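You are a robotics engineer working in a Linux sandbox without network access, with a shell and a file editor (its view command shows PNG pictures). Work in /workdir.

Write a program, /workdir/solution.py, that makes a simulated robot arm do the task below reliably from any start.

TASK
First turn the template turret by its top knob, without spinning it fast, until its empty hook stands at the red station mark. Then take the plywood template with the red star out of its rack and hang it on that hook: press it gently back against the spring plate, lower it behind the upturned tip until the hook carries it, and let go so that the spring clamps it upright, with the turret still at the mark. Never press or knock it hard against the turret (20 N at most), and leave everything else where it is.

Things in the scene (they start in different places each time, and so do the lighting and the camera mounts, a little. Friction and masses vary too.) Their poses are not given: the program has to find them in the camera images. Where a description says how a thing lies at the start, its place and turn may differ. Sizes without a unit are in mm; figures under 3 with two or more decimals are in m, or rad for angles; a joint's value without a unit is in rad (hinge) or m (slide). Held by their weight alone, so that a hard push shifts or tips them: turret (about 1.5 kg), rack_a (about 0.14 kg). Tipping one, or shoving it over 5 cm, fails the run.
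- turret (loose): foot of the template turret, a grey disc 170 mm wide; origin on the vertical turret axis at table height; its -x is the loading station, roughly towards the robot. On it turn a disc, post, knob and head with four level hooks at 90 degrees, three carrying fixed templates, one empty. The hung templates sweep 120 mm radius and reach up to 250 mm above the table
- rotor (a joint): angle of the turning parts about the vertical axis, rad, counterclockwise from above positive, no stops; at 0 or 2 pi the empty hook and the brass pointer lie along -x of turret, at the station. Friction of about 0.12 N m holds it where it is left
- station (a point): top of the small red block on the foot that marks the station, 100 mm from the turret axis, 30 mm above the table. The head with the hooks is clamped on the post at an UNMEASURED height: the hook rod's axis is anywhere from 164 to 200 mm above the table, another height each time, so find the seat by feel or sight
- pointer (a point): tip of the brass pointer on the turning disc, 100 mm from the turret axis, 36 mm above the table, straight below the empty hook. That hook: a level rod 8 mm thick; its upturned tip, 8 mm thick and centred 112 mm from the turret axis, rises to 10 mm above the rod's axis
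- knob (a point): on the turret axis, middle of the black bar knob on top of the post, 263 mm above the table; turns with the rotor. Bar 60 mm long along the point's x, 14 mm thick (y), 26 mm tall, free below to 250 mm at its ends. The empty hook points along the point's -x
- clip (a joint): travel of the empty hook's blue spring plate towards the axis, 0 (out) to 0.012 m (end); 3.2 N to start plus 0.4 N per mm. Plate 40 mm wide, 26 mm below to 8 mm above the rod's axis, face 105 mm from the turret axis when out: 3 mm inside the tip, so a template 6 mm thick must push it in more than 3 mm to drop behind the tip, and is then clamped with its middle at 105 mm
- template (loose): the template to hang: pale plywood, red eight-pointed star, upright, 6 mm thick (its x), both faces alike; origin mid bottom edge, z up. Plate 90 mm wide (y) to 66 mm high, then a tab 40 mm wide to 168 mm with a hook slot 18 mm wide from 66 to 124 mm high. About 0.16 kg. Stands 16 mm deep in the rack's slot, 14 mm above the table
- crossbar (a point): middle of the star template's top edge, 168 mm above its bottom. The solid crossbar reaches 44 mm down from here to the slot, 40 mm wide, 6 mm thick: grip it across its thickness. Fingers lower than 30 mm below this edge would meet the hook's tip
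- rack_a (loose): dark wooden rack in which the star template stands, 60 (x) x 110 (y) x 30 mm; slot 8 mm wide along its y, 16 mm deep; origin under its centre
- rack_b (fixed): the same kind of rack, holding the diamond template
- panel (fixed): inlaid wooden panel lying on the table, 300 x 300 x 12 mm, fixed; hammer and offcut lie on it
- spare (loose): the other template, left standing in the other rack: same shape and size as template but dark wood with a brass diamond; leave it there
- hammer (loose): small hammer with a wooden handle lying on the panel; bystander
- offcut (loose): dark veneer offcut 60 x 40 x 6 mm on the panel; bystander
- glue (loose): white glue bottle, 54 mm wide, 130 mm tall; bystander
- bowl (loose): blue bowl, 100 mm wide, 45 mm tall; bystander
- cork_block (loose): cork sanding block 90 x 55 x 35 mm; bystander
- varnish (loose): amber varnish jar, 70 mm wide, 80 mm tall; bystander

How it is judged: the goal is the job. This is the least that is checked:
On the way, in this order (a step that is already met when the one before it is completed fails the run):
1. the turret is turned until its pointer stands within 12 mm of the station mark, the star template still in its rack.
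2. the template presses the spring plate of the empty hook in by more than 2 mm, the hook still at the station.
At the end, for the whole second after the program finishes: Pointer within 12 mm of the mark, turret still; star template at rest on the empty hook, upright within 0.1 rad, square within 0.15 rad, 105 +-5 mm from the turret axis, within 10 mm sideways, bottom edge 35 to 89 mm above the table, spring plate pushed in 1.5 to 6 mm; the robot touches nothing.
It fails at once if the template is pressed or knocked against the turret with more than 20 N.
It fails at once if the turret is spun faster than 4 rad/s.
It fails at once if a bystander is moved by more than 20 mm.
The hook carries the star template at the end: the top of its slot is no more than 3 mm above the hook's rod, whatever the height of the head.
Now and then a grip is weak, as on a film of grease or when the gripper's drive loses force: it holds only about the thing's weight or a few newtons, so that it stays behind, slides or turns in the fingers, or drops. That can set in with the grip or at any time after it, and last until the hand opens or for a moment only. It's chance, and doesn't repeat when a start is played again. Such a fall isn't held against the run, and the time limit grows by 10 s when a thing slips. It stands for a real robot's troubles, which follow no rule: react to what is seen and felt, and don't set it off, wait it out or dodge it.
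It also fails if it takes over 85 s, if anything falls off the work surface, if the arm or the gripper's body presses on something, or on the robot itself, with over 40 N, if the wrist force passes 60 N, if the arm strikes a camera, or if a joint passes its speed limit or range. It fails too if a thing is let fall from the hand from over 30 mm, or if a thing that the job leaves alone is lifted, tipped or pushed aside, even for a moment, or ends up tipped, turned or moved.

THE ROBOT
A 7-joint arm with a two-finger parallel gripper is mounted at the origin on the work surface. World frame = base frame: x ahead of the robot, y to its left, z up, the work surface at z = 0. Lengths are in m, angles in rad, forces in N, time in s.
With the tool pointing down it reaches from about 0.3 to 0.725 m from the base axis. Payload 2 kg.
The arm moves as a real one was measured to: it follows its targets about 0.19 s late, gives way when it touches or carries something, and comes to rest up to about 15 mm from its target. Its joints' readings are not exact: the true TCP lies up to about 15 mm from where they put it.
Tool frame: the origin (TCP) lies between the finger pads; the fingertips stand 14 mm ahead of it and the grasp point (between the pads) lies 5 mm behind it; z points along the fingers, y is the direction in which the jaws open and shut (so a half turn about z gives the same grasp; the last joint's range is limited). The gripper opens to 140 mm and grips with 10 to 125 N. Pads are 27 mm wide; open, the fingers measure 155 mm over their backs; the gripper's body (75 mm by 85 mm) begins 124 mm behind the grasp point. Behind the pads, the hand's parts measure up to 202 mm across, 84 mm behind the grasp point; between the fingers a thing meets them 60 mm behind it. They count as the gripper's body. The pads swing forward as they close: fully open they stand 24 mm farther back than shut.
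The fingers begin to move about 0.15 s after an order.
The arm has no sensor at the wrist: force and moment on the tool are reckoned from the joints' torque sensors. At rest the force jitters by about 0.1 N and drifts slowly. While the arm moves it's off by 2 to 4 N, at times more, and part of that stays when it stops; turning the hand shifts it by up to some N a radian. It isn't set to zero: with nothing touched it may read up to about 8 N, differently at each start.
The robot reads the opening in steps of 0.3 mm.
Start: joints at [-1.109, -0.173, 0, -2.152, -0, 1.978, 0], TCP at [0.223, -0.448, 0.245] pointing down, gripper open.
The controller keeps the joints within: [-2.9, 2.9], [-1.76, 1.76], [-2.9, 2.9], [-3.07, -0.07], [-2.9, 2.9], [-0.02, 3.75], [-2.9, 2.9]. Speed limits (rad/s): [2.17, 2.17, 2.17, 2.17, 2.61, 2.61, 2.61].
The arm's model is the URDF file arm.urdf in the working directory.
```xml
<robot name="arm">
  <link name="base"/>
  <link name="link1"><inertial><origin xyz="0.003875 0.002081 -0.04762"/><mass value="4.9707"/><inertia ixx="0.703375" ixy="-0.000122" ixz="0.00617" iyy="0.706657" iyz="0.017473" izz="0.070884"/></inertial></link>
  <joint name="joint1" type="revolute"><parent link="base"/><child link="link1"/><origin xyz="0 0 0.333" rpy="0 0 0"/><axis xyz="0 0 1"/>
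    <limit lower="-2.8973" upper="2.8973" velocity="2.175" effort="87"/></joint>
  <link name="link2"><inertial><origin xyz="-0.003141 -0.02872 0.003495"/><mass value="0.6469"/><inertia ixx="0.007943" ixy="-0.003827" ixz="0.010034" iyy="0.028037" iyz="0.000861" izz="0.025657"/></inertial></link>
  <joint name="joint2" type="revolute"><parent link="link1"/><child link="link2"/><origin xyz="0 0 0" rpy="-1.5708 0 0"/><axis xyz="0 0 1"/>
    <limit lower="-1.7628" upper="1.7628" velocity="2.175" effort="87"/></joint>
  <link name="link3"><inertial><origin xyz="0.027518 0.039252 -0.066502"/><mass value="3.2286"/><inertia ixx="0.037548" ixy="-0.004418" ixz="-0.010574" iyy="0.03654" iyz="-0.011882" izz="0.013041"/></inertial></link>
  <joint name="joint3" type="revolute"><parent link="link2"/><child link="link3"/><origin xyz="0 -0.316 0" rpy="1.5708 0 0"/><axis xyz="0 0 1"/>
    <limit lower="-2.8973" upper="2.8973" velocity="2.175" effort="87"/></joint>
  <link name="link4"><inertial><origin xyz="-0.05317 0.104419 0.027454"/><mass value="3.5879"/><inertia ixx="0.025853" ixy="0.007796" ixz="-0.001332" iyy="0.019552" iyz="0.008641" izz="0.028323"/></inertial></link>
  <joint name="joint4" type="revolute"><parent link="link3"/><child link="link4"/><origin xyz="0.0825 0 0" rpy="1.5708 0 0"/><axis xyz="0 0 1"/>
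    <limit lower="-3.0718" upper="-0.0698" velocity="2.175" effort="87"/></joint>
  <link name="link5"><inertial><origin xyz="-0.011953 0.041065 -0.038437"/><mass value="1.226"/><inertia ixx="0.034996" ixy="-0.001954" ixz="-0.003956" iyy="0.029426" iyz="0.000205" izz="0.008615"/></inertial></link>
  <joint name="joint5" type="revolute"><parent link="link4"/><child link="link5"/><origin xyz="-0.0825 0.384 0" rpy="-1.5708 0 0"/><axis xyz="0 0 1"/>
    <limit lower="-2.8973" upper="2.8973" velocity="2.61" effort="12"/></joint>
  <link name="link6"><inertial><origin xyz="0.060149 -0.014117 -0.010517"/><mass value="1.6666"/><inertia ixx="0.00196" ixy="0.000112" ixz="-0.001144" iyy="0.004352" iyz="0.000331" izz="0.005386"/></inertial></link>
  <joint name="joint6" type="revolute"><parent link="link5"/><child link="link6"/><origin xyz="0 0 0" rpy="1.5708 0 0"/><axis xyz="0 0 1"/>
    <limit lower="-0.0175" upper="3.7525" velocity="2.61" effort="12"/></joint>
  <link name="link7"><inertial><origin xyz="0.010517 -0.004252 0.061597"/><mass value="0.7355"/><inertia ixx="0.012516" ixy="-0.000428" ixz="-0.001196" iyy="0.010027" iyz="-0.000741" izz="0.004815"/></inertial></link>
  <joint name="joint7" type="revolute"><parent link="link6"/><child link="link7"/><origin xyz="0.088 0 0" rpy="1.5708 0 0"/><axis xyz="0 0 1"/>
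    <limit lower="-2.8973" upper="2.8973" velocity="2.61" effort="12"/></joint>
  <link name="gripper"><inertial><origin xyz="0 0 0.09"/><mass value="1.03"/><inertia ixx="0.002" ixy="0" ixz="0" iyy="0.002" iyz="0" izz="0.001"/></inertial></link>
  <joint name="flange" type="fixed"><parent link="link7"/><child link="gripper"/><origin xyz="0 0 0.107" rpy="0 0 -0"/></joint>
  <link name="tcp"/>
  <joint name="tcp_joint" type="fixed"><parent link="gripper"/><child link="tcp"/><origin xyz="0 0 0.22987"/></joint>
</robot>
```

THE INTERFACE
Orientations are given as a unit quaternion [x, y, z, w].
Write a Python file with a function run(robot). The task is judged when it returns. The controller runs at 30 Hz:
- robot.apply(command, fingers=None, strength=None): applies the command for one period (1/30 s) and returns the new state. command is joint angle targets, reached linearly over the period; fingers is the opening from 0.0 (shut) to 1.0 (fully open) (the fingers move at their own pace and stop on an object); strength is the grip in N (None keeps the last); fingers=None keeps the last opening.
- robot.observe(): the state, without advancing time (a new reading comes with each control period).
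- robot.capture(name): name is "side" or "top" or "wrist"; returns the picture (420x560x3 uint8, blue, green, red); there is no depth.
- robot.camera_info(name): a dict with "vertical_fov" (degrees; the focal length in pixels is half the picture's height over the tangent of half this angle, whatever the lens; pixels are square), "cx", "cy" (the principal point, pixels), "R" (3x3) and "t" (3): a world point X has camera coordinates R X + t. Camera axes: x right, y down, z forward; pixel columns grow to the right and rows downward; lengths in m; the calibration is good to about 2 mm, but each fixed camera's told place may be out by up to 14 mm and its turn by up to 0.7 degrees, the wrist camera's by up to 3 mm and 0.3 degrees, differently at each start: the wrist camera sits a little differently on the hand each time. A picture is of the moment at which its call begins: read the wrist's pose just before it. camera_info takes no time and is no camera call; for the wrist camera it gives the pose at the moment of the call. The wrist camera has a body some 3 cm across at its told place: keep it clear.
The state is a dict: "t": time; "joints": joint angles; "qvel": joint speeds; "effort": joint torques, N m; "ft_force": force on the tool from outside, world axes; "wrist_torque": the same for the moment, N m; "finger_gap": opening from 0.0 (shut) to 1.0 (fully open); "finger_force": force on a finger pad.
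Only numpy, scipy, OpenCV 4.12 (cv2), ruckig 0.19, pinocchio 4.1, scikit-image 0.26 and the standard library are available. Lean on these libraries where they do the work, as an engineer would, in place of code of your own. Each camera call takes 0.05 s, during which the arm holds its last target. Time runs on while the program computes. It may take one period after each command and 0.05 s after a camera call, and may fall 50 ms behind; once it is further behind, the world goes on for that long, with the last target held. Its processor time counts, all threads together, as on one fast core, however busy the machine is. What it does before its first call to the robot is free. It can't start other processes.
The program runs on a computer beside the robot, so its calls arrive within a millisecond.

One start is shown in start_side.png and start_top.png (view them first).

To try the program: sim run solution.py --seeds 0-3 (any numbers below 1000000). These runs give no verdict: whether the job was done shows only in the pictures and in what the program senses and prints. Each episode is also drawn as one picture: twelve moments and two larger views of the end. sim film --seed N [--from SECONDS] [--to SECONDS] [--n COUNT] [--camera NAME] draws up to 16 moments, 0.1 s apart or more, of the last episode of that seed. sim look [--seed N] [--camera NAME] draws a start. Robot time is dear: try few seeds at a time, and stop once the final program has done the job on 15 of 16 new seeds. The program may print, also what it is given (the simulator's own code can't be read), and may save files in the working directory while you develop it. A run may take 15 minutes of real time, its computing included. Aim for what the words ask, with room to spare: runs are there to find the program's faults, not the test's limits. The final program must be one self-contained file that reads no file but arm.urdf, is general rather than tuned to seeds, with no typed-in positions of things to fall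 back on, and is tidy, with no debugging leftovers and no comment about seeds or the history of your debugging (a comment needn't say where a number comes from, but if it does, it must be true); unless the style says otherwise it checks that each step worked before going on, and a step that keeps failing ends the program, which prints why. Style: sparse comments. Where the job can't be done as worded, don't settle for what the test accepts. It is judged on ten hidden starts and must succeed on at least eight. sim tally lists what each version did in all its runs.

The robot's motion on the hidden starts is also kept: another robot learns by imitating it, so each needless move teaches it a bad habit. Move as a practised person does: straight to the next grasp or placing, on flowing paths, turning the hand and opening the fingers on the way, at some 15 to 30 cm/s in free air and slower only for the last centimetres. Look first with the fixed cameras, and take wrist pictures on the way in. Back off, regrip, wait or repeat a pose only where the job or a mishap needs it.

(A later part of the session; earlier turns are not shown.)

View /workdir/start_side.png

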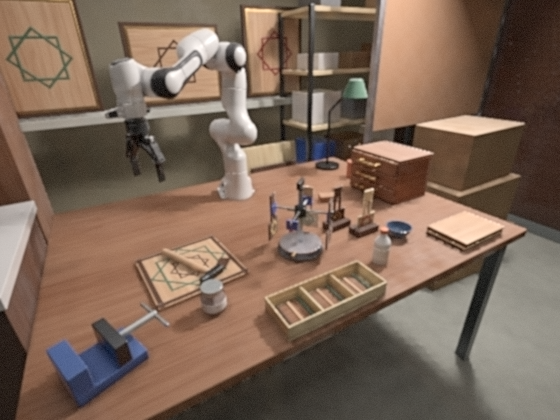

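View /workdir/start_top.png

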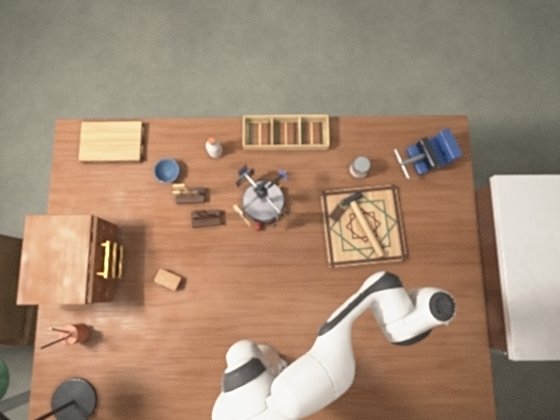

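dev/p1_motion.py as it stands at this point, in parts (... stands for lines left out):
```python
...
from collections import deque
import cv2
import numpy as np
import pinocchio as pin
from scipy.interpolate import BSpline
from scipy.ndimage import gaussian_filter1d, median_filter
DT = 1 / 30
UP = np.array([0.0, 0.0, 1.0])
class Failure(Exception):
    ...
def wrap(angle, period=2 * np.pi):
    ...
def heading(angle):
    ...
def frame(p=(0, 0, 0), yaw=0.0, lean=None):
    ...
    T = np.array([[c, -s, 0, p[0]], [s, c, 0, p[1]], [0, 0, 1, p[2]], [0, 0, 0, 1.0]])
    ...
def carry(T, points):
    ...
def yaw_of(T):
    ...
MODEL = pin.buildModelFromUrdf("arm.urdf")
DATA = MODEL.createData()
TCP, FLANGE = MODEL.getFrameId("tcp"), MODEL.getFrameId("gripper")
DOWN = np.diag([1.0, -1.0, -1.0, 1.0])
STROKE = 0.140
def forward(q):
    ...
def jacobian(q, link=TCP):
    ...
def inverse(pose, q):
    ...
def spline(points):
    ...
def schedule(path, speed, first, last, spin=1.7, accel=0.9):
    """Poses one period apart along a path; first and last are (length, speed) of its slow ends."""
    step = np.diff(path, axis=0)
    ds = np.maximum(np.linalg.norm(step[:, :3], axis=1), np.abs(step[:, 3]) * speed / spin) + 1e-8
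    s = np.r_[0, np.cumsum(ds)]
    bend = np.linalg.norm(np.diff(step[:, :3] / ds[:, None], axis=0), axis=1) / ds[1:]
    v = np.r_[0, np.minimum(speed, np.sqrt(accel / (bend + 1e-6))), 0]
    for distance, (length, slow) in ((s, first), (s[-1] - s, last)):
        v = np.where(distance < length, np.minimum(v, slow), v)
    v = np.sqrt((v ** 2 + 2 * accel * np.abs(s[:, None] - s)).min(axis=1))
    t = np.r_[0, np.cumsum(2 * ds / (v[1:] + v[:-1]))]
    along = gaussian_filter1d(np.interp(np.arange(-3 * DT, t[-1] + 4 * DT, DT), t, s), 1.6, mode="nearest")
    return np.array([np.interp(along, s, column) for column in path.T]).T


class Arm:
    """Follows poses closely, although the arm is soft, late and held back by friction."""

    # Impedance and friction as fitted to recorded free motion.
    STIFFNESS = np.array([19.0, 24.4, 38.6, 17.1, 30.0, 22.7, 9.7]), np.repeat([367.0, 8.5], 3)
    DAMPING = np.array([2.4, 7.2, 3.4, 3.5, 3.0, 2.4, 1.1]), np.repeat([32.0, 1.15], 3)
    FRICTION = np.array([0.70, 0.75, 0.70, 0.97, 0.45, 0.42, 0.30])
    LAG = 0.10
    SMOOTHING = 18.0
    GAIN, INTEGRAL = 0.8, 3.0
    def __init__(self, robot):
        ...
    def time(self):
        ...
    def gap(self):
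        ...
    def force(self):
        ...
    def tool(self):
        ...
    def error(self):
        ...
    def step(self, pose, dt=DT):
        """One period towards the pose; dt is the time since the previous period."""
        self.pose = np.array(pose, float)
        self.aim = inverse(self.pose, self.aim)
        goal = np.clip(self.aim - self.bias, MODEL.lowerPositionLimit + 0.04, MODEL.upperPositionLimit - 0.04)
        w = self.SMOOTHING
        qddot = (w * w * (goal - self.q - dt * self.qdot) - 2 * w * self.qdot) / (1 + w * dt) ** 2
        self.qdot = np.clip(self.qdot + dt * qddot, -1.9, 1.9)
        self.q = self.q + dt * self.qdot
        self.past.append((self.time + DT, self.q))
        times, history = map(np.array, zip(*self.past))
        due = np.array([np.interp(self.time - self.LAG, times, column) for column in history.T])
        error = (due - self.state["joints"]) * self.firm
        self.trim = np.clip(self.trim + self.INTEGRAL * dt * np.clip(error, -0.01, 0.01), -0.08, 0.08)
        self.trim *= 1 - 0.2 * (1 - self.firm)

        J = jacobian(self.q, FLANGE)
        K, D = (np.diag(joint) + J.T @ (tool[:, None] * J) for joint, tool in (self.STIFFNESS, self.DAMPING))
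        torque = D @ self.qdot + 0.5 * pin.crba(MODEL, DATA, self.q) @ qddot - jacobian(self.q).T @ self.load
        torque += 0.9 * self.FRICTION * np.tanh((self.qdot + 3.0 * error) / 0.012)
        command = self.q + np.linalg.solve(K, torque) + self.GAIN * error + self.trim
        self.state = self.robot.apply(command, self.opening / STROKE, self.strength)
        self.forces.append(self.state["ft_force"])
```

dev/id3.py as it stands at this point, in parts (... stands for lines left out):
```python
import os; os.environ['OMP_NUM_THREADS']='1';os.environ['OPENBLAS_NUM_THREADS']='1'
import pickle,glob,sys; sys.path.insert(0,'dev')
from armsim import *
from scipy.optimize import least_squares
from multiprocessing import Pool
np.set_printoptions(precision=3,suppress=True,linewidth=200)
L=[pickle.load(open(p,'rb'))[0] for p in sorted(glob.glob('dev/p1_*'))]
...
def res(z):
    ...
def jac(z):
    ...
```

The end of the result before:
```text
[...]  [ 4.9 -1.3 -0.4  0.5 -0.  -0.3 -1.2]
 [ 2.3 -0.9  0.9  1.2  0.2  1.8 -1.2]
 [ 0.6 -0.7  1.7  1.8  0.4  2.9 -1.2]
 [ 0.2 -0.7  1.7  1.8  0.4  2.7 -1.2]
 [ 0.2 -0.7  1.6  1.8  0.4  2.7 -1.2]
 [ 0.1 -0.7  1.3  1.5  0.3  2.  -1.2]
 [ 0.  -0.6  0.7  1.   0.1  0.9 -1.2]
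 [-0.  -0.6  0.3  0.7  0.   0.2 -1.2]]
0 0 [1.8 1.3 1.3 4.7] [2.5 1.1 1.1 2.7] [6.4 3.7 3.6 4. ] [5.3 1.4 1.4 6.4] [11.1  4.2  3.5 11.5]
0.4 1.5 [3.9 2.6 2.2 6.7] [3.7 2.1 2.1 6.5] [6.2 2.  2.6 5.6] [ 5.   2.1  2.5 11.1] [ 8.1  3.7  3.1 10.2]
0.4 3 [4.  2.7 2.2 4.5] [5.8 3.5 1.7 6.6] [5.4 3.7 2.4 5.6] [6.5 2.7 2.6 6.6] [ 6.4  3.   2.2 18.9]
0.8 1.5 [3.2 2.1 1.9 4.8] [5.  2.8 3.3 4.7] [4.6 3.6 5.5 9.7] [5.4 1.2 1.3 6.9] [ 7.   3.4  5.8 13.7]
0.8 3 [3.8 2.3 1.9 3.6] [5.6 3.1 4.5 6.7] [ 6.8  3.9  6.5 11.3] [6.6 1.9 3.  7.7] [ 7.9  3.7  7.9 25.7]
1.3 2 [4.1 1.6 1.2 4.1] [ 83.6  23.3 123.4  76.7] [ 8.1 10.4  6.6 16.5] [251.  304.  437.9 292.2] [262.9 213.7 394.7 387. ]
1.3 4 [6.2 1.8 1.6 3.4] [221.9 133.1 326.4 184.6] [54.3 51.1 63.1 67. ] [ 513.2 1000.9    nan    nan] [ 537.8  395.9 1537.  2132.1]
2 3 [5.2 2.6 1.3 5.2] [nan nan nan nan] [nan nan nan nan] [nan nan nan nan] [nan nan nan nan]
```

```bash
cd /workdir; python - <<'E'
s=open('dev/p1_motion.py').read()
s=s.replace("GAIN, INTEGRAL = 0.8, 3.0","GAIN, INTEGRAL = 0.3, 2.5")
s=s.replace("""        self.trim = np.clip(self.trim + self.INTEGRAL * dt * np.clip(error, -0.01, 0.01), -0.08, 0.08)
""","""        drift = self.INTEGRAL * np.clip(error, -0.015, 0.015) / (1 + np.sum(self.qdot ** 2) / 0.2 ** 2)
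        self.trim = np.clip(self.trim + dt * drift, -0.06, 0.06)
""")
open('dev/p1_motion.py','w').write(s)
E
cat > dev/p2_vision.py <<'E'

# ---------------------------------------------------------------- pictures

class View:
    def __init__(self, image, info):
        self.image = image.astype(np.float32)
        self.focal = image.shape[0] / 2 / np.tan(np.radians(info["vertical_fov"]) / 2)
        self.centre = np.array([info["cx"], info["cy"]])
        self.from_world = np.eye(4)
        self.from_world[:3, :3], self.from_world[:3, 3] = info["R"], info["t"]

    def pixels(self, points):
        """Pixels of points given in the camera's own frame."""
        return self.centre + self.focal * points[..., :2] / np.maximum(points[..., 2:], 1e-3)

    def within(self, uv, margin):
        return ((uv > margin) & (uv < np.array(self.image.shape[1::-1]) - margin)).all(axis=-1)

    def colours(self, uv, method=cv2.INTER_LINEAR):
        grid = uv.astype(np.float32).reshape(len(uv), -1, 2)
        found = cv2.remap(self.image, grid, None, method, borderMode=cv2.BORDER_REPLICATE)
        return found.reshape(*uv.shape[:-1], 3)

    def log_colours(self, points):
        """Logarithms of blue, green and red at world points."""
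        return np.moveaxis(np.log(self.colours(self.pixels(carry(self.from_world, points))) + 8), -1, 0)


def take(robot, name):
    info = robot.camera_info(name)
    return View(robot.capture(name), info)


def lattice(*axes):
    return np.stack(np.meshgrid(*axes, indexing="ij"), axis=-1)


def spun(points, angles):
    """The points turned about z by each of the angles."""
    flat = (points[..., 0] + 1j * points[..., 1]).ravel() * np.exp(1j * np.asarray(angles))[:, None]
    return np.stack([flat.real, flat.imag, np.broadcast_to(points[..., 2].ravel(), flat.shape)], axis=-1)


def peak(score):
    return np.unravel_index(np.argmax(score), score.shape)


# ---------------------------------------------------------------- first fix from the top camera

CELL = 0.004
TABLE = lattice(np.arange(0.22, 0.84, CELL), np.arange(-0.56, 0.56, CELL), [0.03])[:, :, 0]
REACHABLE = np.abs(np.hypot(TABLE[..., 0], TABLE[..., 1]) - 0.54) < 0.24
BEARINGS = np.arange(0, 2 * np.pi, np.pi / 180)
CROSSBAR_HEIGHT = 0.182


def contrast(feature, inside, around):
    kernel = inside / inside.sum() - (around & ~inside) / (around & ~inside).sum()
    return np.where(REACHABLE, cv2.filter2D(feature.astype(np.float32), -1, kernel), -1.0)


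def find_turret(view):
    """The turret's axis and the bearing of its empty hook."""
    b, g, r = view.log_colours(TABLE)
    radius = np.linalg.norm(lattice(*[np.arange(-27, 28) * CELL] * 2), axis=-1)
    score = contrast(np.exp(-((r - b) / 0.2) ** 2), radius < 0.083, radius < 0.108)
    if score.max() < 0.3:
        raise Failure("the top camera shows no turret")
    centre = TABLE[peak(score)] * [1, 1, 0]

    angles = BEARINGS[::2]
    axes = centre + lattice(*[np.arange(-2, 3) * CELL] * 2, [0.0]).reshape(-1, 1, 1, 3)
    b, g, r = view.log_colours(axes + spun(lattice([0.101], np.linspace(-0.016, 0.016, 5), [0.185]), angles))
    plate = np.clip(b - r + 0.2, 0, 0.7).mean(axis=-1)
    b, g, r = view.log_colours(axes + spun(lattice(np.linspace(0.04, 0.095, 8), [0.0], [0.185]), angles))
    sleeve = -r.mean(axis=-1)
    plates = sum(np.roll(plate, k * len(angles) // 4, axis=1) for k in range(4))
    i, j = peak(0.5 * plates + plate + sleeve)
    return axes[i, 0, 0], angles[j]


def find_racks(view, axis):
    """Poses (x, y, yaw) of the racks, the one with the pale template first."""
    b, g, r = view.log_colours(TABLE)
    table = cv2.resize(median_filter(r[::5, ::5], 9), r.shape[::-1])
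    dark = np.clip(table - r, 0, 0.6) * (r > b - 0.1)
    dark[np.linalg.norm(TABLE[..., :2] - axis[:2], axis=-1) < 0.13] = 0
    yaws = np.arange(-np.pi / 2, np.pi / 2, np.pi / 16)
    cells = np.abs(spun(lattice(*[np.arange(-19, 20) * CELL] * 2, [0.0]), -yaws)).reshape(-1, 39, 39, 3)
    score = np.array([contrast(dark, (c[..., :2] < [0.030, 0.056]).all(-1), (c[..., :2] < [0.042, 0.068]).all(-1))
                      for c in cells])
    top_faces = np.vstack([lattice([0.0], np.linspace(-0.016, 0.016, 5), [CROSSBAR_HEIGHT]).reshape(-1, 3),
                           lattice([0.0], [-0.040, -0.030, 0.030, 0.040], [0.080]).reshape(-1, 3)])
    racks = []
    for _ in range(2):
        k, i, j = peak(score)
        if score[k, i, j] < 0.12:
            raise Failure("the top camera does not show both racks")
        score[:, np.linalg.norm(TABLE - TABLE[i, j], axis=-1) < 0.075] = -1
        places = TABLE[i, j] * [1, 1, 0] + lattice(*[np.arange(-4, 5) * CELL / 2] * 2, [0.0]).reshape(-1, 1, 1, 3)
        b, g, r = view.log_colours(places + spun(top_faces, yaws[k] + np.linspace(-0.15, 0.15, 5)))
        paleness = (2 * g - b - table[i, j]).mean(axis=-1).max()
        racks.append((paleness, np.r_[TABLE[i, j, :2], yaws[k]]))
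    return [pose for _, pose in sorted(racks, key=lambda rack: -rack[0])]


# ---------------------------------------------------------------- shapes, in mm

# Weights of blue, green and red that rise on entering a part.
DARK = (-0.35, -0.35, -0.35)
BLUE = (1.2, 0.0, -1.2)
STEEL = (1.0, 0.0, 0.0)
BRASS = (-1.5, 2.0, -0.3)
PALE = (0.0, 1.0, 0.0)


class Box:
    """With a colour its outline (or only its top face's) is fitted; without one it only hides things."""

    def __init__(self, body, x, y, z, colour=None, top_only=False, spacing=3.0):
        self.body, self.colour = body, colour
        self.corners = np.sort(np.array([x, y, z], float)).T / 1000
        low, high = self.corners
        rows = []
        for a in range(3):
            i, j = (a + 1) % 3, (a + 2) % 3
            count = max(2, int((high[a] - low[a]) * 1000 / spacing))
            for u, v in np.ndindex(2, 2):
                if top_only and not ((i == 2 and u) or (j == 2 and v)):
                    continue
                for position in np.linspace(low[a], high[a], count + 2)[1:-1]:
                    point = np.roll([position, self.corners[u, i], self.corners[v, j]], a)
                    inward = ((low + high) / 2 - point) * (1 - np.eye(3)[a]) * [1, 1, not top_only]
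                    rows.append((np.array([point, np.eye(3)[a], inward]), (3 * u + i, 3 * v + j)))
        self.edges, self.faces = map(np.array, zip(*rows))
        self.top_only = top_only

    def outline(self, eye):
        """Rows of point, tangent and inward direction."""
        seen = np.r_[eye < self.corners[0], eye > self.corners[1]][self.faces]
        return self.edges[(seen[:, 0] != seen[:, 1]) | self.top_only]

    def hides(self, eye, points):
        a, b = (self.corners - eye)[:, None] / (points - eye + 1e-12)
        enter, leave = np.minimum(a, b).max(axis=1), np.maximum(a, b).min(axis=1)
        return (enter < leave) & (enter < 0.995) & (leave > 0)


class Rod(Box):
    def __init__(self, body, x, radius, colour=None):
        super().__init__(body, x, (-radius, radius), (-0.7 * radius, 0.7 * radius), colour)
        self.radius = radius / 1000
        self.line = np.arange(x[0] + 2, x[1] - 1, 5.0)[:, None] * [0.001, 0, 0]

    def outline(self, eye):
        side = np.array([0, -eye[2], eye[1]]) / np.hypot(eye[1], eye[2])
        return np.array([(p + self.radius * s, (1, 0, 0), -s) for s in (side, -side) for p in self.line])


class Disc:
    def __init__(self, body, radius, z, colour=None):
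        self.body, self.colour, self.radius, self.z = body, colour, radius / 1000, z / 1000
        self.edges = spun(np.array([(self.radius, 0, self.z), (0, 1, 0), (-1, 0, 0)]), BEARINGS[::4])

    def outline(self, eye):
        return self.edges

    def hides(self, eye, points):
        t = (self.z - eye[2]) / (points[:, 2] - eye[2])
        hit = eye + t[:, None] * (points - eye)
        return (t < 0.995) & (np.hypot(hit[:, 0], hit[:, 1]) < self.radius)


def hook_parts(body):
    return [Rod(body, (22, 98), 4), Box(body, (97.2, 102), (-20, 20), (-26, 8), BLUE),
            Box(body, (102, 108), (-20, 20), (-54, 48)), Box(body, (102, 108), (-45, 45), (-120, -54))]


def finger_parts(body):
    """One finger; its origin is at the middle of the pad's front edge, y points away from the other finger."""
    return [Box(body, (-14.5, 14.5), (0, 9), (-70, 1)), Box(body, (-19, 19), (1, 30), (-150, -50)),
            Box(body, (-16, 16), (25, 150), (-150, -55))]


TURRET = [Disc("rotor", 77.4, 35, STEEL), Box("rotor", (77, 99), (-3, 3), (34, 38), BRASS),
          Box("rotor", (-29, 29), (-6, 6), (250, 276), DARK), Box("rotor", (-9, 9), (-9, 9), (35, 249)),
          Disc("rotor", 19, 249), Disc("hook0", 23, 16), Disc("hook0", 23, -16),
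          Rod("hook0", (30, 94), 6.25, DARK), Box("clip", (100.2, 105), (-20, 20), (-26, 8), BLUE, spacing=2),
          Box("hook0", (105, 116), (-4, 4), (-4, 10)),
          *hook_parts("hook1"), *hook_parts("hook2"), *hook_parts("hook3")]
TEMPLATE = [Box("template", (-3, 3), (-20, 20), (-44, 0), PALE, top_only=True, spacing=1.5),
            *(Box("template", (-3, 3), (20 * s, 45 * s), (-168, -102), PALE, top_only=True, spacing=1.5)
              for s in (1, -1)),
            *(Box("template", (-3, 3), (9 * s, 20 * s), (-168, -44)) for s in (1, -1))]
RACK = [Box("rack", (-30, 30), (-55, 55), (0, 30), DARK, spacing=5)]
FINGERS = finger_parts("left") + finger_parts("right")
PADS = [Box(body, x, (0, 7.5), (-30, 0), DARK) for body, x in (("left", (-12.7, 13.5)), ("right", (-12.7, 13.5)))]
MARK_FACE = lattice([0.092, 0.100, 0.108], [0.0], [0.030])


def fingertip_lead(gap):
    """How far the fingertips stand ahead of the TCP; the pads swing on links 0.1 m long."""
    return 0.014 - 0.1 + np.sqrt(0.1 ** 2 - (gap / 2 - 0.005) ** 2)


def edge_offsets(view, uv, normal, colour, reach):
    """Distance along each normal to the best edge within reach, and that edge's strength."""
    s = np.arange(-reach - 1, reach + 1.01, 0.5)
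    across = normal[:, ::-1] * [1, -1]
    grid = uv[:, None, None] + np.array([-0.7, 0.7])[:, None, None] * across[:, None, None] \
        + s[:, None] * normal[:, None, None]
    profile = np.einsum("nksc,nc->ns", view.colours(grid, cv2.INTER_CUBIC), colour) / 2
    slope = profile[:, 2:] - profile[:, :-2]
    before, at, after, s = slope[:, :-2], slope[:, 1:-1], slope[:, 2:], s[2:-2]
    at_peak = np.where((at >= after) & (at > before), at, 0)
    best = np.arange(len(uv)), np.argmax(at_peak * np.exp(-0.5 * (s / reach) ** 2), axis=1)
    a, b, c = before[best], at[best], after[best]
    return s[best[1]] + np.clip(0.25 * (a - c) / np.minimum(a - 2 * b + c, -1e-6), -0.5, 0.5), at_peak[best]


def best_shift(view, uv, normal, colour, reach):
    """The shift in pixels that lays a whole outline on the picture's edges best."""
    small = cv2.pyrDown(view.image)
    reach = int(reach / 2) + 1
    slopes = [cv2.Sobel(small, -1, *order, scale=1 / 8) for order in ((1, 0), (0, 1))]
    slopes = cv2.copyMakeBorder(np.concatenate(slopes, axis=-1), *[reach] * 4, cv2.BORDER_CONSTANT)
    size = 2 * reach + 1
    score = np.zeros((size, size))
    weights = (normal[:, :, None] * colour[:, None]).reshape(-1, 6).astype(np.float32)
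    for (u, v), weight in zip(np.round(uv / 2).astype(int), weights):
        score += np.clip(slopes[v:v + size, u:u + size] @ weight, -5, 14)
    return 2.0 * (np.array(peak(score))[::-1] - reach)


# ---------------------------------------------------------------- the filter

BIAS, MOUNT, AXIS, TILT, PLACE, LEAN, RACK_AT = (np.arange(*span) for span in (
    (0, 7), (7, 13), (13, 15), (15, 17), (17, 20), (20, 22), (22, 25)))
TURN, ROTOR, HEAD, CLIP, SPREAD = range(25, 30)


class Scene:
    """Estimate of everything. The template's pose is that of its crossbar, in the hand's frame while held."""

    def __init__(self, top):
        axis, rotor = find_turret(top)
        star, spare = find_racks(top, axis)
        self.x, self.P = np.zeros(30), np.zeros((30, 30))
        self.held = False
        self.spare_from_rack = spare - np.r_[star[:2], 0]
        self.reset(BIAS, 0, 0.012)
        self.reset(MOUNT, 0, [0.0018] * 3 + [0.003] * 3)
        self.reset(AXIS, axis[:2], 0.004)
        self.reset(TILT, 0, 1e-4)
        self.reset([ROTOR, HEAD, CLIP, SPREAD], [rotor, 0.182, 0, 0], [0.06, 0.012, 1e-4, 0.001])
        self.reset(PLACE, [*star[:2], CROSSBAR_HEIGHT], [0.002, 0.003, 3e-4])
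        self.reset([*LEAN, TURN], [0, 0, star[2]], [0.002, 0.004, 0.015])
        self.reset(RACK_AT, star, 1e-4)
        for together, sigma in (([AXIS[0], PLACE[0], RACK_AT[0]], 0.014), ([AXIS[1], PLACE[1], RACK_AT[1]], 0.014),
                                ([PLACE[0], RACK_AT[0]], 0.006), ([PLACE[1], RACK_AT[1]], 0.006),
                                ([TURN, RACK_AT[2]], 0.1)):
            self.P[np.ix_(together, together)] += sigma ** 2

        self.red, self.red_weight = np.zeros(len(BEARINGS)), np.zeros(len(BEARINGS))
        self.note_red(top.log_colours(axis + spun(MARK_FACE, BEARINGS)), np.full((len(BEARINGS), 3), 0.1))

    def reset(self, index, value, sigma):
        self.x[index] = value
        self.P[index, :] = self.P[:, index] = 0
        self.loosen(index, sigma)

    def loosen(self, index, sigma):
        self.P[index, index] += np.square(sigma)

    def note_red(self, log_colours, weight):
        b, g, r = log_colours
        self.red += (np.clip(r - 2 * g + b, 0, 0.6) * weight).sum(axis=1)
        self.red_weight += weight.sum(axis=1)

    def mark(self):
        """Bearing of the red mark from the axis and how red it is; while unseen, the bearing of the robot."""
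        home = np.arctan2(*-self.x[AXIS][::-1])
        near = np.abs(wrap(BEARINGS - home)) < 1.2
        redness = self.red / (self.red_weight + 0.1)
        redness = gaussian_filter1d(redness - np.median(redness[near]), 2.0, mode="wrap") * near
        i = np.argmax(redness)
        if redness[i] < 0.08:
            return home, redness[i]
        offsets = np.arange(-6, 7)
        weight = np.maximum(redness.take(i + offsets, mode="wrap") - redness[i] / 2, 0)
        return BEARINGS[i] + np.radians(np.average(offsets, weights=weight)), redness[i]

    def template(self, tool, x=None):
        x = self.x if x is None else x
        T = frame(x[PLACE], x[TURN], [*x[LEAN], 0])
        return tool @ DOWN @ T if self.held else T

    def bodies(self, x, joints, gap):
        tool = forward(joints + x[BIAS])
        foot = frame([*x[AXIS], 0], lean=[*x[TILT], 0])
        bodies = {f"hook{k}": foot @ frame((0, 0, x[HEAD]), x[ROTOR] + k * np.pi / 2) for k in range(4)}
        pad = frame((0, gap / 2 + x[SPREAD], fingertip_lead(gap)))
        bodies.update(tool=tool, foot=foot, rotor=foot @ frame(yaw=x[ROTOR]),
                      clip=bodies["hook0"] @ frame((-x[CLIP], 0, 0)), template=self.template(tool, x),
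                      rack=frame([*x[RACK_AT[:2]], 0], x[RACK_AT[2]]),
                      left=tool @ pad, right=tool @ np.diag([1, -1, 1, 1]) @ pad)
        return bodies

    def update(self, view, state, things):
        """Fit the named groups of parts to a wrist picture; returns how much of each outline was found."""
        mount = view.from_world @ forward(state["joints"])

        def in_camera(x):
            bodies = self.bodies(x, state["joints"], state["finger_gap"] * STROKE)
            camera = frame(x[MOUNT[:3]], lean=x[MOUNT[3:]]) @ mount @ np.linalg.inv(bodies["tool"])
            return dict(zip(bodies, camera @ np.array(list(bodies.values()))))

        self.loosen(BIAS, 1.5e-4)
        start = self.x.copy()
        for _ in range(2):
            fit = Fit(view, in_camera, start, things)
            x, P, found = fit.solve(self.x, self.P, search=start is not None and np.array_equal(start, self.x))
            moved = fit.distance(x)
            start = x
            if moved < 5:
                break
        self.x, self.P = x, P
        if found.get("turret", 0) > 0:
            bodies = in_camera(x)
            points = carry(bodies["foot"], spun(MARK_FACE, BEARINGS))
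            uv = view.pixels(points)
            seen = view.within(uv, 2) & ~hidden(points.reshape(-1, 3), bodies).reshape(uv.shape[:2])
            self.note_red(np.moveaxis(np.log(view.colours(uv) + 8), -1, 0), seen * 1.0)
        return found


def hidden(points, bodies, owners=None):
    """Which of the points, given in the camera's frame, lie behind a part other than their own."""
    inverses = dict(zip(bodies, np.linalg.inv(np.array(list(bodies.values())))))
    local = {name: carry(T, points) for name, T in inverses.items()}
    result = np.zeros(len(points), bool)
    for part in TURRET + TEMPLATE + RACK + FINGERS:
        behind = part.hides(inverses[part.body][:3, 3], local[part.body])
        result |= behind if owners is None else behind & (owners != id(part))
    return result


class Fit:
    """The visible outlines in one picture, linearised in the estimate."""

    def __init__(self, view, in_camera, x, things):
        self.view, self.x, self.names = view, x, list(things)
        bodies = in_camera(x)
        rows = []
        for thing, parts in enumerate(things.values()):
            for part in (p for p in parts if p.colour):
                edges = part.outline(np.linalg.inv(bodies[part.body])[:3, 3])
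                labels = thing, list(bodies).index(part.body), id(part)
                rows.append((edges, np.tile(labels, (len(edges), 1)), np.tile(part.colour, (len(edges), 1))))
        edges, labels, colour = map(np.concatenate, zip(*rows))
        poses = np.array(list(bodies.values()))[labels[:, 1]]
        point, tangent, inward = np.einsum("nij,nkj->kni", poses[:, :3, :3], edges)
        point += poses[:, :3, 3]
        uv = view.pixels(point)
        normal = (view.pixels(point + 1e-3 * tangent) - uv)[:, ::-1] * [1, -1]
        normal *= np.sign(((view.pixels(point + 1e-3 * inward) - uv) * normal).sum(axis=1, keepdims=True))
        normal /= np.linalg.norm(normal, axis=1, keepdims=True) + 1e-12
        is_pad = np.isin(labels[:, 2], [id(pad) for pad in PADS])
        keep = view.within(uv, 5) & (is_pad | ~hidden(point, bodies, labels[:, 2]))
        self.share = [keep[labels[:, 0] == thing].mean() for thing in range(len(things))]
        self.uv, self.normal, self.colour, self.thing = uv[keep], normal[keep], colour[keep], labels[keep, 0]

        nudged = np.array([list(in_camera(x + step).values()) for step in 1e-6 * np.eye(len(x))])
        local = np.c_[edges[keep, 0], np.ones(keep.sum())]
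        points = np.einsum("snij,nj->sni", nudged[:, labels[keep, 1], :3], local)
        self.J = np.moveaxis(view.pixels(points) - self.uv, 0, -1) / 1e-6
        self.H = np.einsum("ni,nis->ns", self.normal, self.J)

    def distance(self, x):
        return np.abs(self.J @ (x - self.x)).max(initial=0)

    def solve(self, prior, P, search):
        """Robust Kalman update; things whose outlines are not found take no part in it."""
        shift = np.zeros_like(self.uv)
        usable = []
        for thing, share in enumerate(self.share):
            mine = self.thing == thing
            if mine.sum() < 12:
                continue
            J = self.J[mine].mean(axis=0)
            doubt = np.sqrt(np.trace(J @ P @ J.T))
            if doubt > 3 and search:
                if doubt > 8 and share < 0.4:
                    continue
                shift[mine] = best_shift(self.view, *(a[mine][::2] for a in (self.uv, self.normal, self.colour)),
                                         min(2.5 * doubt, 60))
            usable.append(thing)
        while usable:
            x, posterior, weight = self.iterate(prior, P, shift, np.isin(self.thing, usable))
            found = {thing: weight[self.thing == thing].mean() for thing in usable}
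            worst = min(found, key=found.get)
            if found[worst] > 0.25:
                return x, posterior, {self.names[thing]: value for thing, value in found.items()}
            usable.remove(worst)
        return prior, P, {}

    def iterate(self, prior, P, shift, active):
        information = np.linalg.inv(P)
        for reach in (6, 4, 2.5, 2):
            offset, strength = edge_offsets(self.view, self.uv + shift, self.normal, self.colour, reach)
            wanted = offset + (shift * self.normal).sum(axis=1) + self.H @ (self.x - prior)
            miss = offset
            for _ in range(3):
                weight = active * np.clip(strength / 20, 0, 1) ** 2 / (1 + (miss / (0.45 * reach)) ** 2) ** 2
                posterior = np.linalg.inv(information + self.H.T @ (weight[:, None] * self.H))
                change = posterior @ self.H.T @ (weight * wanted)
                miss = wanted - self.H @ change
            shift = self.J @ (prior + change - self.x)
        return prior + change, (posterior + posterior.T) / 2, weight

E
cat > dev/tt.py <<'E'
import os; os.environ['OMP_NUM_THREADS']='1';os.environ['OPENBLAS_NUM_THREADS']='1'
import pickle,glob,time
exec(open('dev/p1_motion.py').read()+open('dev/p2_vision.py').read())
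cv2.setNumThreads(1)
np.set_printoptions(precision=2,suppress=True,linewidth=200)
info=pickle.load(open(sorted(glob.glob('dev/p0_*'))[0],'rb'))['top'][0]; ims=[]
for i in range(40):
    im=cv2.imread(f'dev/tops/{i}.png'); v=View(im,info); t=time.process_time(); s=Scene(v); t=time.process_time()-t
    o=cv2.resize(im,None,fx=1.7,fy=1.7,interpolation=cv2.INTER_CUBIC); px=lambda p:tuple((v.pixels(carry(v.from_world,np.array(p)))*1.7).round().astype(int))
    a=np.r_[s.x[AXIS],0]; cv2.circle(o,px(a+[0,0,.03]),33,(0,255,0),1); cv2.circle(o,px(a+.104*heading(s.x[ROTOR])+[0,0,.185]),9,(0,255,0),1); m,red=s.mark(); cv2.line(o,px(a+.12*heading(m)+[0,0,.03]),px(a+.16*heading(m)+[0,0,.03]),(0,0,255),1)
    for r,c in ((s.x[RACK_AT],(0,255,0)),(s.spare_from_rack+np.r_[s.x[RACK_AT][:2],0],(255,0,0))):
        cv2.polylines(o,[np.array([px(carry(frame([*r[:2],.03],r[2]),np.array([x,y,0]))) for x,y in((-.035,-.06),(.035,-.06),(.035,.06),(-.035,.06))])],True,c,1)
    ims.append(o[230:502,212:586]); print(i,'%.0fms'%(t*1e3),s.x[AXIS],'%.2f %.2f red %.2f'%(wrap(s.x[ROTOR]-m),wrap(m-np.pi-np.arctan2(a[1],a[0])),red),s.x[RACK_AT])
cv2.imwrite('dev/a.png',np.vstack([np.hstack(ims[i:i+5]) for i in range(0,40,5)]))
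for p in sorted(glob.glob('dev/p1_1*')):
    pics=pickle.load(open(p,'rb'))[1]; s=Scene(View(pics[0]['im'],pics[0]['i']))
    for q in pics:
        if q['n']!='wrist': continue
        t=time.process_time(); f=s.update(View(q['im'],q['i']),q['s'],dict(pads=PADS) if q['tag']=='0' else dict(turret=TURRET,template=TEMPLATE,rack=RACK)); t=time.process_time()-t
        print(q['tag'],'%.0fms'%(t*1e3),{k:round(float(v),2) for k,v in f.items()},(s.x[[*AXIS,HEAD,ROTOR,*PLACE,TURN]]*1e3).round(1),(s.x[:13]*1e3).round(1),np.array(s.mark()))
E
python dev/tt.py
```

View /workdir/dev/a.png

```text
0 89ms [ 0.64 -0.07] -1.68 0.00 red 0.14 [0.46 0.09 0.39]
1 97ms [ 0.54 -0.09] 2.22 0.43 red 0.32 [ 0.52  0.25 -0.2 ]
2 103ms [ 0.61 -0.06] -2.90 0.00 red 0.07 [ 0.57  0.2  -0.2 ]
3 102ms [ 0.58 -0.16] 1.35 0.32 red 0.10 [0.42 0.2  0.  ]
4 101ms [ 0.6  -0.09] -2.60 -0.19 red 0.09 [0.55 0.23 0.  ]
5 87ms [ 0.7  -0.11] 1.15 0.09 red 0.15 [0.48 0.07 0.2 ]
6 90ms [ 0.68 -0.15] -1.12 0.11 red 0.22 [0.48 0.28 0.79]
7 90ms [ 0.66 -0.09] 2.21 0.02 red 0.36 [0.42 0.08 0.2 ]
8 92ms [ 0.6  -0.17] -1.57 0.34 red 0.19 [ 0.29 -0.47  0.2 ]
9 93ms [ 0.64 -0.19] -2.32 0.45 red 0.25 [ 0.32 -0.48  0.2 ]
10 91ms [ 0.62 -0.06] 2.96 0.00 red 0.05 [0.49 0.28 0.  ]
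11 94ms [ 0.71 -0.05] 1.57 -0.13 red 0.10 [0.48 0.13 0.39]
12 92ms [ 0.6 -0.1] 2.45 -0.01 red 0.31 [0.67 0.21 0.39]
13 89ms [ 0.7  -0.19] 1.23 0.18 red 0.08 [0.43 0.09 0.2 ]
14 98ms [ 0.62 -0.15] -2.63 0.40 red 0.34 [ 0.31 -0.46  0.2 ]
15 90ms [ 0.62 -0.03] 3.09 0.00 red 0.05 [0.57 0.35 0.59]
16 97ms [ 0.54 -0.17] -2.67 0.26 red 0.25 [0.58 0.31 0.  ]
17 95ms [ 0.64 -0.17] 1.84 0.16 red 0.15 [0.49 0.07 0.2 ]
18 100ms [ 0.59 -0.17] -1.29 0.06 red 0.15 [ 0.59  0.37 -1.18]
19 81ms [ 0.62 -0.16] 2.15 0.10 red 0.24 [0.52 0.28 0.  ]
20 69ms [ 0.59 -0.02] 2.64 0.07 red 0.13 [ 0.43  0.13 -0.2 ]
21 70ms [ 0.58 -0.11] 1.97 -0.01 red 0.22 [ 0.29 -0.47  0.2 ]
22 69ms [ 0.56 -0.15] -1.38 0.49 red 0.14 [ 0.61  0.31 -0.79]
23 73ms [ 0.57 -0.08] -2.55 -0.10 red 0.31 [ 0.32 -0.49  0.  ]
24 73ms [ 0.54 -0.18] -2.57 0.00 red 0.04 [ 0.29 -0.5   0.2 ]
25 70ms [ 0.56 -0.18] 0.97 0.32 red 0.27 [0.58 0.37 0.39]
26 69ms [ 0.52 -0.13] -1.89 0.32 red 0.13 [ 0.65  0.3  -0.2 ]
27 73ms [ 0.64 -0.08] -1.37 -0.00 red 0.14 [0.52 0.22 0.  ]
28 73ms [ 0.66 -0.1 ] 1.14 -0.01 red 0.18 [ 0.57  0.22 -0.79]
29 75ms [ 0.68 -0.05] 1.54 0.00 red 0.08 [ 0.3 -0.5  0.2]
30 71ms [ 0.58 -0.16] -1.98 0.37 red 0.19 [0.53 0.21 0.2 ]
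31 74ms [ 0.61 -0.13] 2.23 0.17 red 0.24 [ 0.29 -0.46  0.2 ]
32 72ms [ 0.62 -0.04] -2.47 0.01 red 0.27 [ 0.33 -0.48  0.2 ]
33 71ms [ 0.62 -0.15] -2.76 0.00 red 0.05 [ 0.65  0.28 -0.39]
34 69ms [ 0.55 -0.06] 3.12 0.00 red 0.05 [ 0.58  0.28 -0.39]
35 71ms [ 0.52 -0.08] 1.82 0.00 red 0.05 [0.4  0.27 0.39]
36 71ms [ 0.6 -0.1] -2.52 0.11 red 0.20 [ 0.3  -0.48  0.2 ]
37 69ms [ 0.54 -0.09] 2.29 0.32 red 0.38 [ 0.32 -0.56  0.  ]
38 79ms [ 0.54 -0.15] -1.40 0.31 red 0.13 [ 0.32 -0.5   0.2 ]
39 72ms [ 0.6  -0.02] -2.94 0.00 red 0.07 [ 0.31 -0.47  0.39]
0 14ms {'pads': 0.46} [ 644.   -68.   182.  1361.4  460.    92.   182.   392.7] [-0.  -0.  -0.  -0.  -0.  -0.  -0.   0.2  1.6 -0.1 -0.8  0.1 -0.6] [3.04 0.14]
a 45ms {'template': 0.93, 'rack': 0.89} [ 644.3  -51.7  182.  1361.4  459.4  112.9  182.   258.6] [ -3.6   3.8  -8.5  -0.9  13.3 -16.   -0.7   0.4   1.4   0.4  -2.   -0.8  -0.6] [3.04 0.14]
bm 52ms {'turret': 0.48, 'template': 0.9, 'rack': 0.86} [ 647.6  -68.4  167.3 1415.7  453.2  123.7  182.   297.5] [  4.8   7.3   5.9   2.   16.7 -12.9 -16.5   0.6   1.3   0.4  -2.5  -1.8  -0.1] [3.04 0.35]
bm 30ms {'turret': 0.69, 'template': 0.95, 'rack': 0.63} [ 645.7  -66.4  167.3 1419.2  451.4  125.4  182.   301. ] [  7.7   5.9   8.2   0.4  14.4 -13.9 -14.    0.7   1.1   0.8  -3.6  -2.1  -0.3] [3.03 0.31]
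b 31ms {'turret': 0.65, 'template': 0.89, 'rack': 0.84} [ 644.9  -66.5  167.4 1418.7  450.8  125.2  182.   301. ] [  7.2   3.4   8.3  -4.1  14.4 -11.8 -13.7   0.7   1.1   1.1  -3.7  -2.3  -0.3] [3.03 0.3 ]
c 30ms {'turret': 0.69, 'template': 0.78, 'rack': 0.84} [ 644.5  -66.8  167.5 1418.   450.5  125.2  182.   301.3] [  7.1   2.5   8.5  -4.   13.5 -12.8 -13.    0.8   1.1   0.9  -3.9  -2.9  -0.3] [3.03 0.3 ]
d 27ms {'turret': 0.63, 'rack': 0.82} [ 643.5  -67.2  167.3 1416.3  449.7  124.9  182.   300.1] [  6.5   1.3   9.1  -3.6  12.3 -17.4 -11.4   1.2   1.4   0.   -0.9  -4.1  -0.1] [3.03 0.38]
e 24ms {'turret': 0.72} [ 643.4  -67.2  167.2 1416.   449.7  124.9  182.   300. ] [  6.5   1.2   9.1  -3.8  12.2 -17.5 -11.3   1.2   1.4   0.   -0.9  -4.3  -0.1] [3.03 0.38]
f 22ms {'turret': 0.69} [ 643.4  -67.3  167.1 1415.8  449.7  124.9  182.   299.8] [  6.4   1.5   9.1  -4.2  12.3 -17.2 -11.4   1.2   1.4   0.2  -0.7  -4.2  -0.2] [3.03 0.39]
g 25ms {'turret': 0.7, 'template': 0.87, 'rack': 0.65} [ 643.2  -67.1  167.1 1415.9  449.5  125.1  182.   299.7] [  6.8   0.9   9.2  -4.6  12.  -17.3 -11.1   1.2   1.5   0.2  -0.7  -4.3  -0.3] [3.02 0.4 ]
h 26ms {'turret': 0.72, 'template': 0.91, 'rack': 0.66} [ 643.2  -67.1  167.1 1415.8  449.5  125.   182.   299.5] [  6.7   0.8   9.2  -4.5  12.  -17.3 -11.1   1.2   1.5   0.2  -0.6  -4.2  -0.3] [3.02 0.41]
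i 26ms {'turret': 0.75, 'template': 0.91, 'rack': 0.65} [ 643.2  -67.1  167.  1415.6  449.6  125.1  182.   299.7] [  6.7   0.7   9.1  -5.   12.1 -16.9 -11.2   1.1   1.4   0.3  -0.7  -4.1  -0.4] [3.02 0.42]
j 25ms {'turret': 0.69, 'template': 0.87, 'rack': 0.65} [ 643.2  -67.2  167.  1415.4  449.6  125.   182.   299.1] [  6.5   0.6   9.   -5.   12.2 -16.9 -11.3   1.1   1.4   0.3  -0.7  -4.   -0.4] [3.02 0.42]
0 17ms {'pads': 0.54} [ 524.   -64.   182.  5585.1  512.   284.   182.  -196.3] [ 0.   0.  -0.   0.  -0.  -0.  -0.  -2.1  0.9  0.6 -0.4 -1.5 -0.4] [3.37 0.32]
a 34ms {'turret': 0.47, 'rack': 0.26} [ 533.9  -89.3  179.8 5671.6  525.   257.9  182.  -160.2] [  8.5  -0.9   7.2  -3.6   6.5 -22.1  -3.7  -2.1   0.8   1.2  -1.5  -1.7  -0.3] [3.37 0.37]
bm 46ms {'turret': 0.62, 'template': 0.5, 'rack': 0.37} [ 533.8  -87.   180.5 5675.3  530.3  264.5  182.  -220. ] [ 10.   -2.9   6.6  -7.    9.1 -20.6  -6.7  -2.1   0.8   1.1  -1.4  -1.7  -0.2] [3.37 0.38]
bm 40ms {'turret': 0.62, 'rack': 0.39} [ 535.   -85.5  180.7 5681.9  530.   266.3  182.  -215.2] [  7.8   0.2  11.1  -4.8  11.1 -19.2  -9.8  -2.    0.8   1.1  -1.3  -1.8  -0. ] [3.37 0.39]
b 30ms {'turret': 0.63, 'template': 0.47, 'rack': 0.35} [ 535.   -84.5  180.9 5682.6  529.5  267.7  182.  -213.3] [  6.8  -0.5  12.   -5.7  12.8 -19.2 -11.8  -2.2   0.9   1.2  -0.8  -1.2  -0. ] [3.37 0.39]
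c 34ms {'turret': 0.61} [ 535.   -83.8  180.9 5684.4  529.   268.5  182.  -211.8] [  5.6  -0.7  13.5  -5.4  13.6 -19.9 -12.9  -2.2   1.    1.   -0.6  -1.    0. ] [3.37 0.4 ]
d 51ms {'turret': 0.67} [ 534.8  -84.2  180.8 5683.4  529.2  268.   182.  -212.9] [  6.5  -2.   12.3  -5.5  13.3 -20.7 -11.9  -2.1   0.8   0.4  -0.9  -1.    0.3] [3.37 0.4 ]
e 27ms {'turret': 0.63} [ 535.8  -84.1  180.7 5684.7  529.7  268.3  182.  -211.6] [  7.3  -0.4  11.9  -2.6  13.3 -21.  -12.9  -2.1   0.6   0.1  -1.7  -1.2   0.2] [3.37 0.4 ]
f 25ms {'turret': 0.55} [ 535.9  -84.2  180.5 5685.   529.7  268.1  182.  -211.4] [  7.9   0.   11.6  -3.5  13.  -19.9 -12.8  -2.    0.5   0.4  -1.6  -1.4   0.2] [3.37 0.4 ]
g 29ms {'turret': 0.55} [ 535.9  -84.4  180.4 5684.4  530.   267.9  182.  -211.9] [  7.7   0.1  11.4  -3.6  13.  -19.8 -12.5  -2.    0.5   0.5  -1.6  -1.3   0.2] [3.37 0.4 ]
h 24ms {'turret': 0.57} [ 536.   -84.6  180.4 5683.8  530.2  267.7  182.  -212.5] [  7.6   0.2  11.2  -4.   13.1 -19.3 -12.2  -2.1   0.5   0.6  -1.6  -1.3   0.1] [3.37 0.4 ]
i 22ms {'turret': 0.55} [ 536.   -84.6  180.4 5683.9  530.2  267.7  182.  -212.5] [  7.5   0.2  11.2  -4.2  13.2 -19.2 -12.3  -2.1   0.6   0.6  -1.5  -1.2   0.1] [3.37 0.4 ]
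j 25ms {'turret': 0.51} [ 536.   -84.6  180.4 5683.9  530.3  267.7  182.  -212.6] [  7.4   0.1  11.2  -4.4  13.4 -19.  -12.3  -2.1   0.6   0.7  -1.5  -1.2   0.1] [3.37 0.4 ]
```

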